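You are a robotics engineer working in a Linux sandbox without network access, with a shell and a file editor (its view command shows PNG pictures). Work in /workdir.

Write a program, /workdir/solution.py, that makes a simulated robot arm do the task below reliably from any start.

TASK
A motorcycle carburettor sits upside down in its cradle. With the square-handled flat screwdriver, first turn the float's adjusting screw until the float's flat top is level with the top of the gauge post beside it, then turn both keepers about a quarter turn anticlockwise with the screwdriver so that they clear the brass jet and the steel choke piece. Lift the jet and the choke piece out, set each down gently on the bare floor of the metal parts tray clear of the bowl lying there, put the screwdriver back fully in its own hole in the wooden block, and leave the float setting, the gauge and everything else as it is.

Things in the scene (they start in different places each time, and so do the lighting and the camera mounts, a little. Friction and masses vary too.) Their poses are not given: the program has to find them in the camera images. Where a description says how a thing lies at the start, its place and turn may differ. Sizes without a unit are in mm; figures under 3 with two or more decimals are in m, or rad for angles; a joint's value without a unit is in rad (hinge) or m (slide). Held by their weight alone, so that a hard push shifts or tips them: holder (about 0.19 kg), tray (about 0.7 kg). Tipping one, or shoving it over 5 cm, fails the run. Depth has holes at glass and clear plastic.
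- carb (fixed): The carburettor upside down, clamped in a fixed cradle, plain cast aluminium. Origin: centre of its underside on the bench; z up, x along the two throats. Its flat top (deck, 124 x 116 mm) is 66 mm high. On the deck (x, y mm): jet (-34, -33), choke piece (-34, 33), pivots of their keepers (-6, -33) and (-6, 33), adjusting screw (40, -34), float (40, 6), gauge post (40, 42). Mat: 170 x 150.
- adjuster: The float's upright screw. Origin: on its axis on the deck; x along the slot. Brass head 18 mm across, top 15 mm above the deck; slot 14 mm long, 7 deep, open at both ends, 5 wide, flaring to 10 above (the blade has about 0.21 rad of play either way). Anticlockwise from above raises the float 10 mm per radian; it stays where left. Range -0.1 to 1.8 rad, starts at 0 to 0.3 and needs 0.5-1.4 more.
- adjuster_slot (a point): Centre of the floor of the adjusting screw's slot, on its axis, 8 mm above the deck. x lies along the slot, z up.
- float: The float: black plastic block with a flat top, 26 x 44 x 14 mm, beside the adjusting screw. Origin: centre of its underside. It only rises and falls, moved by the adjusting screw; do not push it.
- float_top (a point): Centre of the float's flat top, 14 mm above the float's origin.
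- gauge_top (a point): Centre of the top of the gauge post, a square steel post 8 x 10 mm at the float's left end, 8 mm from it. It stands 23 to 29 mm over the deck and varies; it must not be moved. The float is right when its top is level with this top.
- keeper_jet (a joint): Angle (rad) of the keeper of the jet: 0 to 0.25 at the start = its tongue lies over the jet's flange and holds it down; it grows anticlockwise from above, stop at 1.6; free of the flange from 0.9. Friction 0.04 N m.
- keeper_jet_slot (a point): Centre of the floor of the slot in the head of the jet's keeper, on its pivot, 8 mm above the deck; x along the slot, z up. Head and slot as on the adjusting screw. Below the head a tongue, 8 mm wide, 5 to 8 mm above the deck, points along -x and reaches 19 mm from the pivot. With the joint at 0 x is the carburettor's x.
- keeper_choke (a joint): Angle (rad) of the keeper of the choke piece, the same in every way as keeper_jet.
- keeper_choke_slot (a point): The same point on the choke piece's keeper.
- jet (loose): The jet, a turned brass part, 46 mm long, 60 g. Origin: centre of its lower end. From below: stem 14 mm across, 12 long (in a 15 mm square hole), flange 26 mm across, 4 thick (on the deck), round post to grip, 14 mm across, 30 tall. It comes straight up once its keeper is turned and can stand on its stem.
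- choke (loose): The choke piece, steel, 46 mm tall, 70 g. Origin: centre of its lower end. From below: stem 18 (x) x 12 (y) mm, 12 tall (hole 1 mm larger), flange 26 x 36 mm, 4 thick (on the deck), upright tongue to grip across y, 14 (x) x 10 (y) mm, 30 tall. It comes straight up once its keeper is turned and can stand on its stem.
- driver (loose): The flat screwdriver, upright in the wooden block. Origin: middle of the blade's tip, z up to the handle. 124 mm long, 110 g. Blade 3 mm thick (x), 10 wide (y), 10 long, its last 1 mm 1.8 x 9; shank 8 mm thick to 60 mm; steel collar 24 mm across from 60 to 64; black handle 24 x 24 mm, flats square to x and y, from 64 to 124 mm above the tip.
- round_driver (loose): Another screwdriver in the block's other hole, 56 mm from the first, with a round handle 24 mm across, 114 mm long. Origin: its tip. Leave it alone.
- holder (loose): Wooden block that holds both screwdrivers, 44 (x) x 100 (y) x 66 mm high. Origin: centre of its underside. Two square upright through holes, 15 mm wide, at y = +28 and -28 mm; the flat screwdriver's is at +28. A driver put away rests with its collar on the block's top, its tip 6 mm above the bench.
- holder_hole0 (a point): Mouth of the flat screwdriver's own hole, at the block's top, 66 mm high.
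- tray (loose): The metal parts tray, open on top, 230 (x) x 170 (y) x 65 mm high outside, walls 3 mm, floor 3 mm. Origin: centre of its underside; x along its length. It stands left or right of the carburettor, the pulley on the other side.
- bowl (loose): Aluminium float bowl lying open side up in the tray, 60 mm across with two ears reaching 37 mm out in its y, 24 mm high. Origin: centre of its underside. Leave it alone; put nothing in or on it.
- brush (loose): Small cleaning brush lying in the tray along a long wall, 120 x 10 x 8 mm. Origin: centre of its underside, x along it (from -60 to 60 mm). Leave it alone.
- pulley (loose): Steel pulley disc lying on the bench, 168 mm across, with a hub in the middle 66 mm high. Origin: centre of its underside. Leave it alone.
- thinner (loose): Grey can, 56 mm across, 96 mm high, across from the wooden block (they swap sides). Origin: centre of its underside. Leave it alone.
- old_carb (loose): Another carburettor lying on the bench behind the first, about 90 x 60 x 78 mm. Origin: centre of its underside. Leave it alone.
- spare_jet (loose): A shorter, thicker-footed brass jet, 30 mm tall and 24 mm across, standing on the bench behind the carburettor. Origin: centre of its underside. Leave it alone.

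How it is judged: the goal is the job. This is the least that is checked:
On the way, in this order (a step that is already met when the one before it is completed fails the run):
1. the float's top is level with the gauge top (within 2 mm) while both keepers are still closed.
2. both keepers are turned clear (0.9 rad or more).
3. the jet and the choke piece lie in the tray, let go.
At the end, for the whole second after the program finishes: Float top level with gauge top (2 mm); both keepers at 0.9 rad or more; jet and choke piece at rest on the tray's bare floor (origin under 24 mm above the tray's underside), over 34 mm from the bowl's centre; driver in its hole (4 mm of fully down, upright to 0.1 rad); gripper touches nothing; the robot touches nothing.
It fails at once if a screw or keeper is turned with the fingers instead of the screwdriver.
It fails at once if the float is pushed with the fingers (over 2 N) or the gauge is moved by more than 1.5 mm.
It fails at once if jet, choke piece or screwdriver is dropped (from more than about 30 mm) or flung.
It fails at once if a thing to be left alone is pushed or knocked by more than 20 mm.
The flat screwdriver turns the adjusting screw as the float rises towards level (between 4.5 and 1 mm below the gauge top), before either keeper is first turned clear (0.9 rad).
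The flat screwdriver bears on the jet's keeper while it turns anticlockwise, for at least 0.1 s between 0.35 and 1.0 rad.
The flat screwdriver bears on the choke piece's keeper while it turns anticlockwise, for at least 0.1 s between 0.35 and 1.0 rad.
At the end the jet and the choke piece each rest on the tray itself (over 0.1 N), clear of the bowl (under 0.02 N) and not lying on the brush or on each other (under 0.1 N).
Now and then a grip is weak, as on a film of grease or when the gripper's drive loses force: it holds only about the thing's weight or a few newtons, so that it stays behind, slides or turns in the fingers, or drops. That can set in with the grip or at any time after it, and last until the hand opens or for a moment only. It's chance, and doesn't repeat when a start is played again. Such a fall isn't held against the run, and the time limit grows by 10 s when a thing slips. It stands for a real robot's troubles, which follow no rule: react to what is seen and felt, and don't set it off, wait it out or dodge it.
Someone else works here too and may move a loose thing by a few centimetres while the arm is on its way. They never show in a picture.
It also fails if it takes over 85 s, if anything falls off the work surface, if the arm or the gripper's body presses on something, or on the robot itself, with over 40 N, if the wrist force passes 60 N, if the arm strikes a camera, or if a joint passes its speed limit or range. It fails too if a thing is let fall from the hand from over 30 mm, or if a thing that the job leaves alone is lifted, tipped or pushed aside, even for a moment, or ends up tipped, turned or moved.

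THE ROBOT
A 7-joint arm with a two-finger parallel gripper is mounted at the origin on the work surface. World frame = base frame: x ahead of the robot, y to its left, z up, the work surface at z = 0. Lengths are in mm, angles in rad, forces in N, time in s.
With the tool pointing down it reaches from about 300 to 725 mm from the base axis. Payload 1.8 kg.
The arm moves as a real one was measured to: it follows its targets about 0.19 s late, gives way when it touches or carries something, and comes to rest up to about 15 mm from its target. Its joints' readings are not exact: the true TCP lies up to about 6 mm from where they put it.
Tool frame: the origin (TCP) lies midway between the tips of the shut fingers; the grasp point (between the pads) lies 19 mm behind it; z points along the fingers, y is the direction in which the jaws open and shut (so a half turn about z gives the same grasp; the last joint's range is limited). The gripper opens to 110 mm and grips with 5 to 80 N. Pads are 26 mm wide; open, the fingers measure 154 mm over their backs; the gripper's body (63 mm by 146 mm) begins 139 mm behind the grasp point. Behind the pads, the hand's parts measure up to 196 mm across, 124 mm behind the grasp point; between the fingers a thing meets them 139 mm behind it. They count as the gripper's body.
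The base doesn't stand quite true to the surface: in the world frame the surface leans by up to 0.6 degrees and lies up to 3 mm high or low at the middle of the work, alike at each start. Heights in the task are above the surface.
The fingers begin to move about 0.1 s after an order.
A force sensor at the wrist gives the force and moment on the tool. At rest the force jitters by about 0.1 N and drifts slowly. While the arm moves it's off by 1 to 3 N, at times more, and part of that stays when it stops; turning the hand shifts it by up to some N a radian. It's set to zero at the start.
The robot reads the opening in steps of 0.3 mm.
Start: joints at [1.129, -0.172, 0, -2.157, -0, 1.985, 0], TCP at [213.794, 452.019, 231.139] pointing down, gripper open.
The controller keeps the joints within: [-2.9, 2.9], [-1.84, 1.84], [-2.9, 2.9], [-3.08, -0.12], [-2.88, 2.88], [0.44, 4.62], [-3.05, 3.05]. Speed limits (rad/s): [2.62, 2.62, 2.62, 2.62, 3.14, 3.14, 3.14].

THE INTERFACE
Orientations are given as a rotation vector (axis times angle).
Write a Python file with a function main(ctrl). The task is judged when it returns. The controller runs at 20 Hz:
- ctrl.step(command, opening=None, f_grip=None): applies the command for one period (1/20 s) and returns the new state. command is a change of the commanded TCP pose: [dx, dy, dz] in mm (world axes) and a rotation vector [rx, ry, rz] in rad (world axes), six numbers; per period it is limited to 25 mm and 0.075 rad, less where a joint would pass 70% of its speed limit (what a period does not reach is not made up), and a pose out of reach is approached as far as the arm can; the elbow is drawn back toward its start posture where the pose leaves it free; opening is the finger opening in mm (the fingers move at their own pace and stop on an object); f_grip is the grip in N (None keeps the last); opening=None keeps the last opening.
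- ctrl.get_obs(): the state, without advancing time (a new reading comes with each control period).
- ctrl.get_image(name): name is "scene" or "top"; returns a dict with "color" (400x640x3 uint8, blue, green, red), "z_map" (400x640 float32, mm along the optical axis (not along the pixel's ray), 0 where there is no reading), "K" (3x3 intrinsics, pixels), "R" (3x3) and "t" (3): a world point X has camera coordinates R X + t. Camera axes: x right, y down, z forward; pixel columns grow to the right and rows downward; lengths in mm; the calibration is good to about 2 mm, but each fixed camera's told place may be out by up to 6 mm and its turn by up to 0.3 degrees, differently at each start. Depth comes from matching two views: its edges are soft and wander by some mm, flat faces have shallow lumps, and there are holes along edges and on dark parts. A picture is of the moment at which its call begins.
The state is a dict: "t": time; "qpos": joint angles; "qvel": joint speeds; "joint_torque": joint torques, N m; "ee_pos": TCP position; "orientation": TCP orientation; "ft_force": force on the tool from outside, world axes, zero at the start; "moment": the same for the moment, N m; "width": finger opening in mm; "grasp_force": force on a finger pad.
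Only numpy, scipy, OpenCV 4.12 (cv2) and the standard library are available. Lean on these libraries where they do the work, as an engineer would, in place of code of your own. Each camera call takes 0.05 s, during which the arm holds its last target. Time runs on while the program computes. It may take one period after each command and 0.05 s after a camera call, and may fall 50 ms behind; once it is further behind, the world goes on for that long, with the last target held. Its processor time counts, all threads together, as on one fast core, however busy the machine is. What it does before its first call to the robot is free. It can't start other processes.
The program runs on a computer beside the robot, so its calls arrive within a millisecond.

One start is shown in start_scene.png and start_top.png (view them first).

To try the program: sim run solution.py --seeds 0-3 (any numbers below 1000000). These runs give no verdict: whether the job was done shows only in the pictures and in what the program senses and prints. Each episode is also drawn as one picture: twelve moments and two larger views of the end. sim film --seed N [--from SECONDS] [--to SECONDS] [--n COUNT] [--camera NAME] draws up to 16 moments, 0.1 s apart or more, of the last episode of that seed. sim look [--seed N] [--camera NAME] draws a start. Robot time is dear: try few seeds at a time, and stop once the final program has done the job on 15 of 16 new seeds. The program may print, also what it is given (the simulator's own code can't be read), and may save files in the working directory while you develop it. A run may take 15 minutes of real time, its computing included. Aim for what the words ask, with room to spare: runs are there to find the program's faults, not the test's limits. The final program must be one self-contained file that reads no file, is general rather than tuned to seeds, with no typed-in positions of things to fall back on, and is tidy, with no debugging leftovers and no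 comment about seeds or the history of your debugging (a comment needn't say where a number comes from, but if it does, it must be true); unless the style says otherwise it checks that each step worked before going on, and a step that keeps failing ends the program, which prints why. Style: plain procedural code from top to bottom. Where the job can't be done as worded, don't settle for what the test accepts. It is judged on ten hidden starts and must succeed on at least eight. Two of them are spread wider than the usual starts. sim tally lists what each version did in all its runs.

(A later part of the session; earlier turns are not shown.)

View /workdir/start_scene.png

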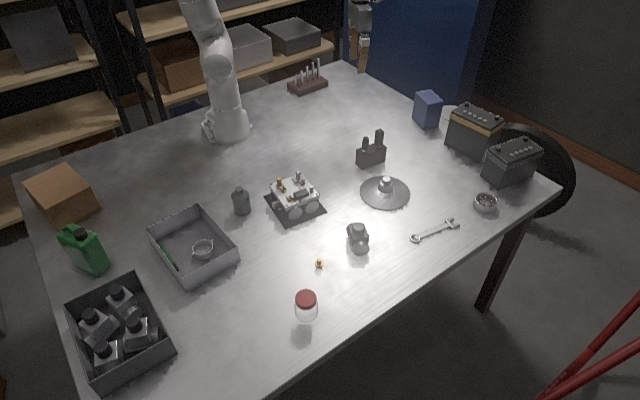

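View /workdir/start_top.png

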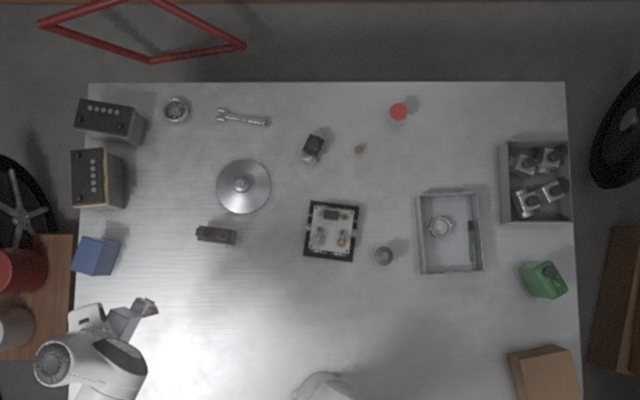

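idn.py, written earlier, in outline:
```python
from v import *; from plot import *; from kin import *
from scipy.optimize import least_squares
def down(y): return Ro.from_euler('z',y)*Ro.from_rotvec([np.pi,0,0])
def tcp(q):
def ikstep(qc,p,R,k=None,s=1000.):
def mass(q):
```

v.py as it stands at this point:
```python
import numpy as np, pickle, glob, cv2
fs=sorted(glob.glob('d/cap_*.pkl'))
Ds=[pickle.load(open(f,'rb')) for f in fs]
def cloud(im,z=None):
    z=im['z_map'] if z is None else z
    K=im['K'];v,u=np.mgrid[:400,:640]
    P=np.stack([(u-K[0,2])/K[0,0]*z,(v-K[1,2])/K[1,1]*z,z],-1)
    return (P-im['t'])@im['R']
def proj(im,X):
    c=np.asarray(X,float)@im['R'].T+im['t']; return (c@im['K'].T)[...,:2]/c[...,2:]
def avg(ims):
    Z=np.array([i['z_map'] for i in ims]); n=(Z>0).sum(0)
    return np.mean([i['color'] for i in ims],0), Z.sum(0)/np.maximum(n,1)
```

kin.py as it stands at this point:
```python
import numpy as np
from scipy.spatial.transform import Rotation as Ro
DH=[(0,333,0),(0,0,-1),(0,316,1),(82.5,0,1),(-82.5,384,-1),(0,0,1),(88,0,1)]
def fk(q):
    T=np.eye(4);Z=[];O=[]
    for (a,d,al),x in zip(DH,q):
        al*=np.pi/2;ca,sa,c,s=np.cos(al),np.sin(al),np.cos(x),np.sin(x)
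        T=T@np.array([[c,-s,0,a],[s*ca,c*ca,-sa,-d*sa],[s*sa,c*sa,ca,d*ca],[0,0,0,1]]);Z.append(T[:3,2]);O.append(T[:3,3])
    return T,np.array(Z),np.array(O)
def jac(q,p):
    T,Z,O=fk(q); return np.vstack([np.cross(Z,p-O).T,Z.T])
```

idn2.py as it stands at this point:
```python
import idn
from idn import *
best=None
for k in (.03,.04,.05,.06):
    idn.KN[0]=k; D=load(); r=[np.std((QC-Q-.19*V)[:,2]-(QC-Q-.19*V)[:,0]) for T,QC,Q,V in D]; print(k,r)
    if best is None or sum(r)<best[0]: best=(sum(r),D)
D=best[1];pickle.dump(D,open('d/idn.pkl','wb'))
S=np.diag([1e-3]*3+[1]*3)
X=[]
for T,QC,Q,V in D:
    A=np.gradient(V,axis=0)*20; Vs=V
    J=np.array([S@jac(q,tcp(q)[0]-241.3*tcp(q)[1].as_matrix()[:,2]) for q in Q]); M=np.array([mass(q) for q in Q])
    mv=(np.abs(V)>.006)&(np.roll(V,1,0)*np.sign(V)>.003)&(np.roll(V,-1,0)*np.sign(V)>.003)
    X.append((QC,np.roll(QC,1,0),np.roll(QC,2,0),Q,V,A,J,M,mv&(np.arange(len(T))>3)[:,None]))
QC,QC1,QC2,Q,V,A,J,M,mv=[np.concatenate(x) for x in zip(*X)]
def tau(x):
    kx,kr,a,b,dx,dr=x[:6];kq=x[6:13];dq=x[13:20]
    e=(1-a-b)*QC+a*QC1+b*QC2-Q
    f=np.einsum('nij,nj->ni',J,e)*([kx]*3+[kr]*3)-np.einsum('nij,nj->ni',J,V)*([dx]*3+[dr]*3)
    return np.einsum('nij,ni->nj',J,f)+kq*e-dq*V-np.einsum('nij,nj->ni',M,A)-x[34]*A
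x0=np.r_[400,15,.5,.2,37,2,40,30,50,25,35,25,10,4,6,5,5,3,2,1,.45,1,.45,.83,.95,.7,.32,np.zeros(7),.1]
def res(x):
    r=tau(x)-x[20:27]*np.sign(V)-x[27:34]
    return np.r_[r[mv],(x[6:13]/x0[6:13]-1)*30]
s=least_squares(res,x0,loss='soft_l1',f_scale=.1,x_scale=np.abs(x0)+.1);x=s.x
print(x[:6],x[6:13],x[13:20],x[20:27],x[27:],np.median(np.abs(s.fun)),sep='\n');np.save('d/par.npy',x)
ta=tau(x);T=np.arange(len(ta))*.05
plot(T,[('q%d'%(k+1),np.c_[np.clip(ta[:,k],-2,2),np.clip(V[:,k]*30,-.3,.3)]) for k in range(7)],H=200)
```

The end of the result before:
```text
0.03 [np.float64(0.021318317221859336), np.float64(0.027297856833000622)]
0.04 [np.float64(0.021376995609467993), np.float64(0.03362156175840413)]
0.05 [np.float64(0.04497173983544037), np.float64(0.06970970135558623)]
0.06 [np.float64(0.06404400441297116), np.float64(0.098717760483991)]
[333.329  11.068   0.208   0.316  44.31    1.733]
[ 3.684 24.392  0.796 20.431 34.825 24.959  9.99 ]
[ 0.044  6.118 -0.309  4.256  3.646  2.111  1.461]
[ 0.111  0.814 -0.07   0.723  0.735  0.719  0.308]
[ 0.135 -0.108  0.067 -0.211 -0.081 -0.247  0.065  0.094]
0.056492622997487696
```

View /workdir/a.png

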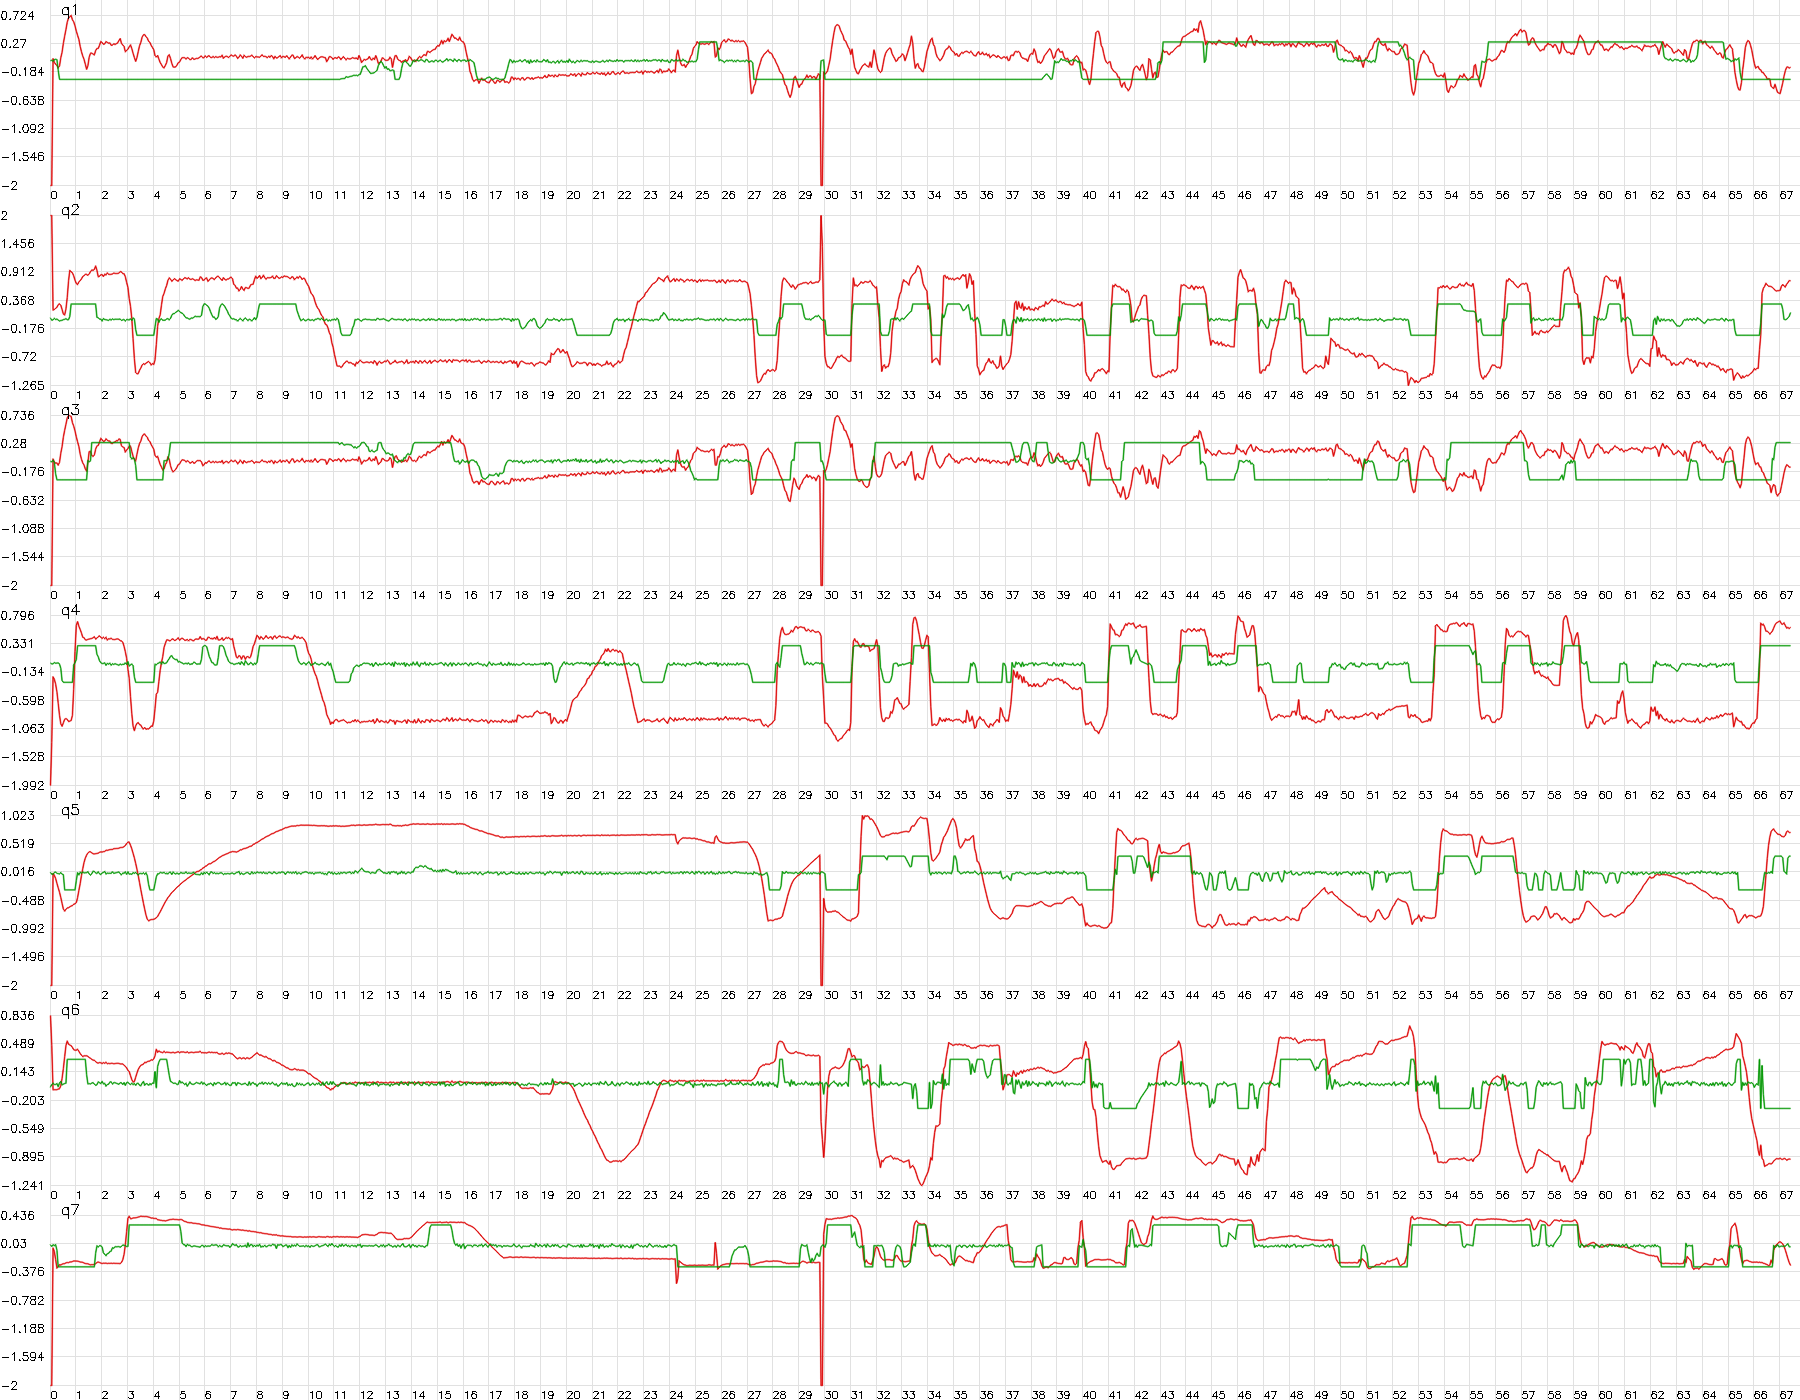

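```bash
cd /workdir; python3 - <<'E'
s=open('idn2.py').read()
s=s.replace("(.03,.04,.05,.06)","(.033,.036)").replace("return np.r_[r[mv],(x[6:13]/x0[6:13]-1)*30]","r[:,[0,2]]*=.05\n    return np.r_[r[mv],(x[6:13]/x0[6:13]-1)*3000,(x[[0,1,13,15]]/x0[[0,1,13,15]]-1)*3000]")
exec(s)
E
cat > fake.py <<'E'
from idn import *
x=np.load('d/par.npy');S=np.r_[[1e-3]*3,[1]*3]
class Fake:
    def __init__(s,fs=1):
        s.q=Q0.copy();s.v=np.zeros(7);s.qc=Q0.copy();s.P,s.R=tcp(Q0);s.h=[Q0]*3;s.t=0;s.f=x[20:27]*fs;s.f[[0,2]]=.42*fs;s.b=x[27:34].copy();s.b[[0,2]]=0;s.fr=np.zeros(7);KN[0]=.035
    def get_obs(s):
        p,R=tcp(s.q);return dict(t=s.t,qpos=s.q.copy(),qvel=s.v+np.random.randn(7)*5e-4,ee_pos=p+np.random.randn(3)*.01,orientation=R.as_rotvec(),ft_force=np.zeros(3),moment=np.zeros(3),width=0,grasp_force=0)
    def step(s,d,**k):
        s.P=s.P+d[:3];s.R=Ro.from_rotvec(d[3:])*s.R;s.qc=ikstep(s.qc,s.P,s.R);s.h.append(s.qc)
        T,Z,O=fk(s.q);J=S[:,None]*jac(s.q,O[6]+107*Z[6]);K=J.T@np.diag([x[0]]*3+[x[1]]*3)@J+np.diag(x[6:13]);D=J.T@np.diag([x[4]]*3+[x[5]]*3)@J+np.diag(x[13:20])
        M=mass(s.q)+x[34]*np.eye(7);h=.0125;A=np.linalg.inv(M+h*D);dg=np.diag(A)*h
        for i in range(4):
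            a=(i+.5)/4; qc=s.h[-3]*(1-a)+s.h[-2]*a if 0 else (s.h[-2]*(1-a)+s.h[-1]*a)*.6+.4*(s.h[-3]*(1-a)+s.h[-2]*a)
            v=A@(M@s.v+h*(K@(qc-s.q)-s.b+s.fr))
            for it in range(5):
                for j in range(7):
                    n=min(s.f[j],max(-s.f[j],s.fr[j]-v[j]/dg[j]));v+=A[:,j]*(h*(n-s.fr[j]));s.fr[j]=n
            s.v=v;s.q=s.q+h*v
        s.t+=.05;return s.get_obs()
    def get_image(s,n): return None
if __name__=='__main__':
    src=open('e2.py').read().replace('d/e2.pkl','d/e2f.pkl');G={};exec(src,G);G['main'](Fake())
    exec(open('v6.py').read().replace('e2.pkl','e2f.pkl'))
E
time python3 fake.py
```

View /workdir/a.png

```text
0.033 [np.float64(0.0135099466893828), np.float64(0.01638397923239319)]
0.036 [np.float64(0.013158849308923498), np.float64(0.019154875916838815)]
[400.     15.      0.39    0.524  37.432   1.875]
[40. 30. 50. 25. 35. 25. 10.]
[4.    7.21  5.    4.916 3.    1.247 1.201]
[0.46  1.006 0.092 0.867 0.832 0.76  0.35 ]
[ 0.45  -0.125 -0.338 -0.262 -0.053 -0.275  0.064  0.022]
0.019380269796041114

real	0m2.417s
user	0m2.877s
sys	0m0.141s
```

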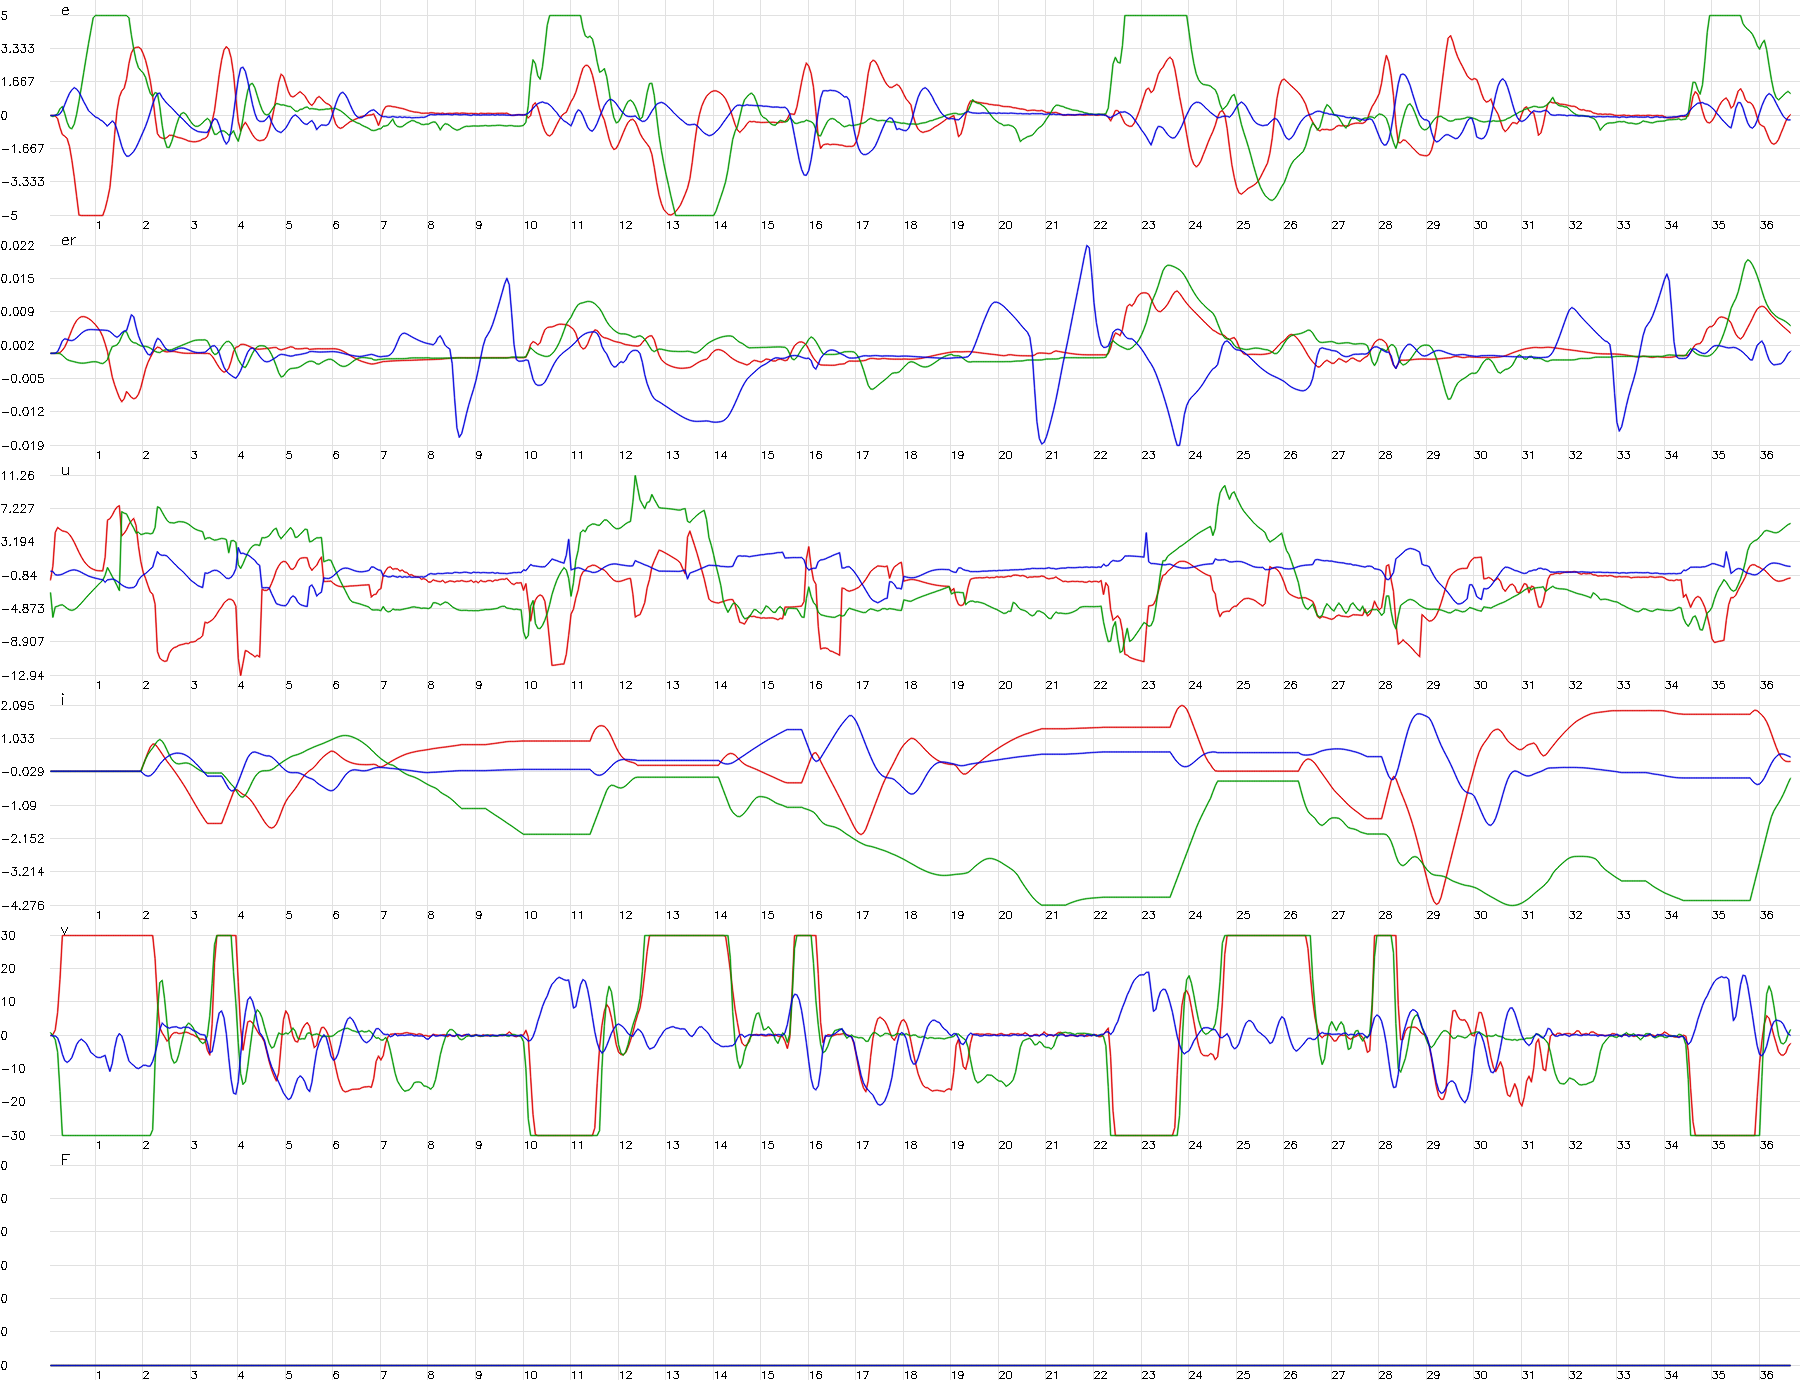

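```bash
cd /workdir; python3 - <<'E'
s=open('fake.py').read()
s=s.replace("qc=s.h[-3]*(1-a)+s.h[-2]*a if 0 else (s.h[-2]*(1-a)+s.h[-1]*a)*.6+.4*(s.h[-3]*(1-a)+s.h[-2]*a)","qc=(s.h[-3]*(1-a)+s.h[-2]*a)*.6+.4*(s.h[-4]*(1-a)+s.h[-3]*a)").replace("[Q0]*3","[Q0]*4")
open('fake.py','w').write(s)
E
cat > tune.py <<'E'
import os; os.environ['OMP_NUM_THREADS']='1';os.environ['OPENBLAS_NUM_THREADS']='1'
from fake import *
import sys
KQ=np.diag([40,30,50,25,35,25,10.]);KX=np.diag([400e-6]*3+[15]*3);DQ=np.diag([4,7,5,5,3,1.3,1.2]);DX=np.diag([37e-6]*3+[2]*3)
FR=np.array([.42,1.0,.42,.87,.83,.76,.35]);BI=np.array([0,-.12,0,-.26,-.05,-.27,.06])
MM=np.array([0,0,3.,3.5,2.,0,2.2,2.])
def run(G,fs=1,show=False,X0=520):
    kp,kd,ki,fc,lam,w0,leak,lag=G
    ctrl=Fake(fs);o=ctrl.get_obs();L=[];tip=np.array([0,0,90.]);c=np.r_[o['ee_pos']-tip,1.129];H=[c]*6;cp=o['ee_pos'].copy();cR=Ro.from_rotvec(o['orientation']);integ=np.zeros(6)
    six=lambda v:np.r_[v[:3],0,0,v[3]]
    def st(n,wt):
        nonlocal c,o,cp,cR,integ
        H.append(n.copy()); R=Ro.from_rotvec(o['orientation']); p=o['ee_pos']+R.apply(tip)
        rd=(1-lag)*H[-4]+lag*H[-5];vd=six(H[-4]-H[-5])*20
        e=np.r_[rd[:3]-p,(down(rd[3])*R.inv()).as_rotvec()]
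        v=six(H[-1]-H[-3])*10;a=six(H[-1]-2*H[-2]+H[-3])*400
        T,Z,O=fk(o['qpos']); jac=lambda x:np.vstack([np.cross(Z,x-O).T,Z.T])
        J=jac(p);Jf=jac(O[6]+107*Z[6]);Ji=np.linalg.pinv(J);V=J@o['qvel']
        Je=jac(O[3])[:3,:3];M=3.5e-6*Jf[:3].T@Jf[:3]+np.diag([.1,.1,.1,.15,.05,.05,.02]);M[:3,:3]+=6e-6*Je.T@Je
        ep=e+.1*(vd-V)*kd
        w=Ji@(v+lam*ep-V)+o['qvel']
        tau=BI+fc*FR*np.clip(w/w0,-1,1)+(Jf.T@DX@Jf+DQ)@Ji@v+M@Ji@a
        integ=integ*(1-leak*.05)+ki*.05*np.clip(e,[-2]*3+[-.005]*3,[2]*3+[.005]*3)
        u=J@np.linalg.solve(Jf.T@KX@Jf+KQ,tau)+kp*ep+integ
        Rn=Ro.from_rotvec(u[3:])*down(H[-2][3]); pn=H[-2][:3]+u[:3]-Rn.apply(tip)
        d=np.r_[pn-cp,(Rn*cR.inv()).as_rotvec()]
        d/=max(1,np.linalg.norm(d[:3])/24.5,np.linalg.norm(d[3:])/.074)
        cp=cp+d[:3];cR=Ro.from_rotvec(d[3:])*cR
        o=ctrl.step(d); c=n.copy(); L.append((c,o,e,u,integ.copy(),p,wt,vd-V))
    def mv(g,T,hold=1.0,lin=False):
        a=c.copy(); g=np.array(g,float); N=max(1,int(T*20))
        for i in range(1,N+1):
            s=i/N; s=s if lin else s**3*(10-15*s+6*s*s); st(a+(g-a)*s,1 if lin else .2)
        for i in range(int(hold*20)): st(c,1)
    mv([X0,0,130,0],2.3,.5)
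    mv(c+[30,20,0,0],.6,.3); mv(c+[0,0,-15,0],1,.1,True); mv(c+[0,0,10,0],.4,.1);mv(c+[-15,0,0,0],1,.1,True); mv(c+[0,-15,0,0],1,.2,True)
    mv(c+[0,0,0,1.2],1.4,.4);mv(c+[0,0,20,0],.4,0);mv(c+[0,66,0,-1.2],1.4,.3);mv(c+[0,0,-20,0],1,.1,True); mv([420,-300,130,1.57],1.5,.4);mv(c+[0,0,-50,0],.8,.6)
    if show:
        pickle.dump((L,0),open('d/e2f.pkl','wb'));exec(open('v6.py').read().replace('e2.pkl','e2f.pkl'),{})
    return np.sqrt(np.mean([l[6]**2*(np.sum(l[2][:3]**2)+.01*np.sum(l[7][:3]**2)+np.sum((100*l[2][3:])**2)) for l in L]))
def cost(g): return (run(np.exp(g),.87)+run(np.exp(g),1.12,X0=600))/2
if __name__=='__main__':
    from multiprocessing import Pool
    m=np.log([.3,1,1.5,.9,4,.015,.3,.45]);s=np.array([.6,.5,.5,.1,.5,.5,.8,.3])
    with Pool(4) as P:
        for it in range(9):
            X=m+s*np.random.randn(24,8);X[0]=m;C=np.array(P.map(cost,X));i=np.argsort(C)[:6];s=.5*s+.5*np.sqrt(((X[i]-m)**2).mean(0));m=X[i].mean(0);print(C[0],C[i[0]],np.exp(m),flush=True)
    run(np.exp(m),1,True)
E
time python3 tune.py
```

View /workdir/a.png

```bash
cd /workdir; cat > v7.py <<'E'
from v import *; from kin import *
L,I=pickle.load(open('d/e2.pkl','rb'))
out=[]
for o,ims in I:
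    im=ims[0];c,z=avg(ims);R=Ro.from_rotvec(o['orientation'])
    u,v=proj(im,o['ee_pos']+[0,0,110]); r=55;f=6
    c=cv2.getRectSubPix(c.astype(np.float32),(2*r,2*r),(u,v));c=np.clip((c/np.percentile(c,95))**.7*255,0,255).astype(np.uint8); c=cv2.resize(c,None,fx=f,fy=f,interpolation=cv2.INTER_CUBIC)
    def dot(X,col):
        p=(proj(im,o['ee_pos']+R.apply(X))-[u,v]+r)*f-.5; cv2.circle(c,tuple(np.round(p).astype(int)),2,col,-1)
    for sx in(-1,1):
        for sy in (-1,1):
            dot([31.5*sx,73*sy,-158],(0,0,255));dot([31.5*sx,73*sy,-230],(0,255,0));dot([13*sx,25*sy,0],(255,0,0));dot([13*sx,25*sy,-100],(255,0,0))
    out.append(c)
cv2.imwrite('b.png',np.vstack([np.hstack(out[::2]),np.hstack(out[1::2])]))
E
python3 v7.py
```

View /workdir/b.png

```text
2.877451428671665 2.6157135339884787 [0.281 1.863 1.88  0.906 4.236 0.013 0.471 0.486]
2.5951943851706316 2.5164099533948288 [0.273 2.224 1.659 0.918 3.888 0.012 0.497 0.567]
2.542348918782947 2.431897836902967 [0.248 2.346 1.082 0.908 3.199 0.01  0.443 0.636]
2.474504634211142 2.421032597626758 [0.247 2.213 0.681 0.924 2.735 0.012 0.585 0.706]
2.432686967447383 2.377574505763546 [0.249 2.152 0.627 0.911 2.671 0.011 0.458 0.822]
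2.406417114215675 2.381275231436562 [0.263 2.25  0.514 0.925 2.694 0.011 0.639 0.891]
2.3725276276003475 2.37215390621815 [0.285 2.218 0.54  0.904 3.042 0.01  0.89  0.996]
2.367731657689295 2.356780861063664 [0.28  2.194 0.56  0.906 3.022 0.008 1.252 1.073]
2.3597403985140684 2.3570995008798787 [0.274 2.18  0.528 0.916 2.938 0.009 1.196 1.054]

real	1m24.493s
user	5m27.376s
sys	0m0.304s
```

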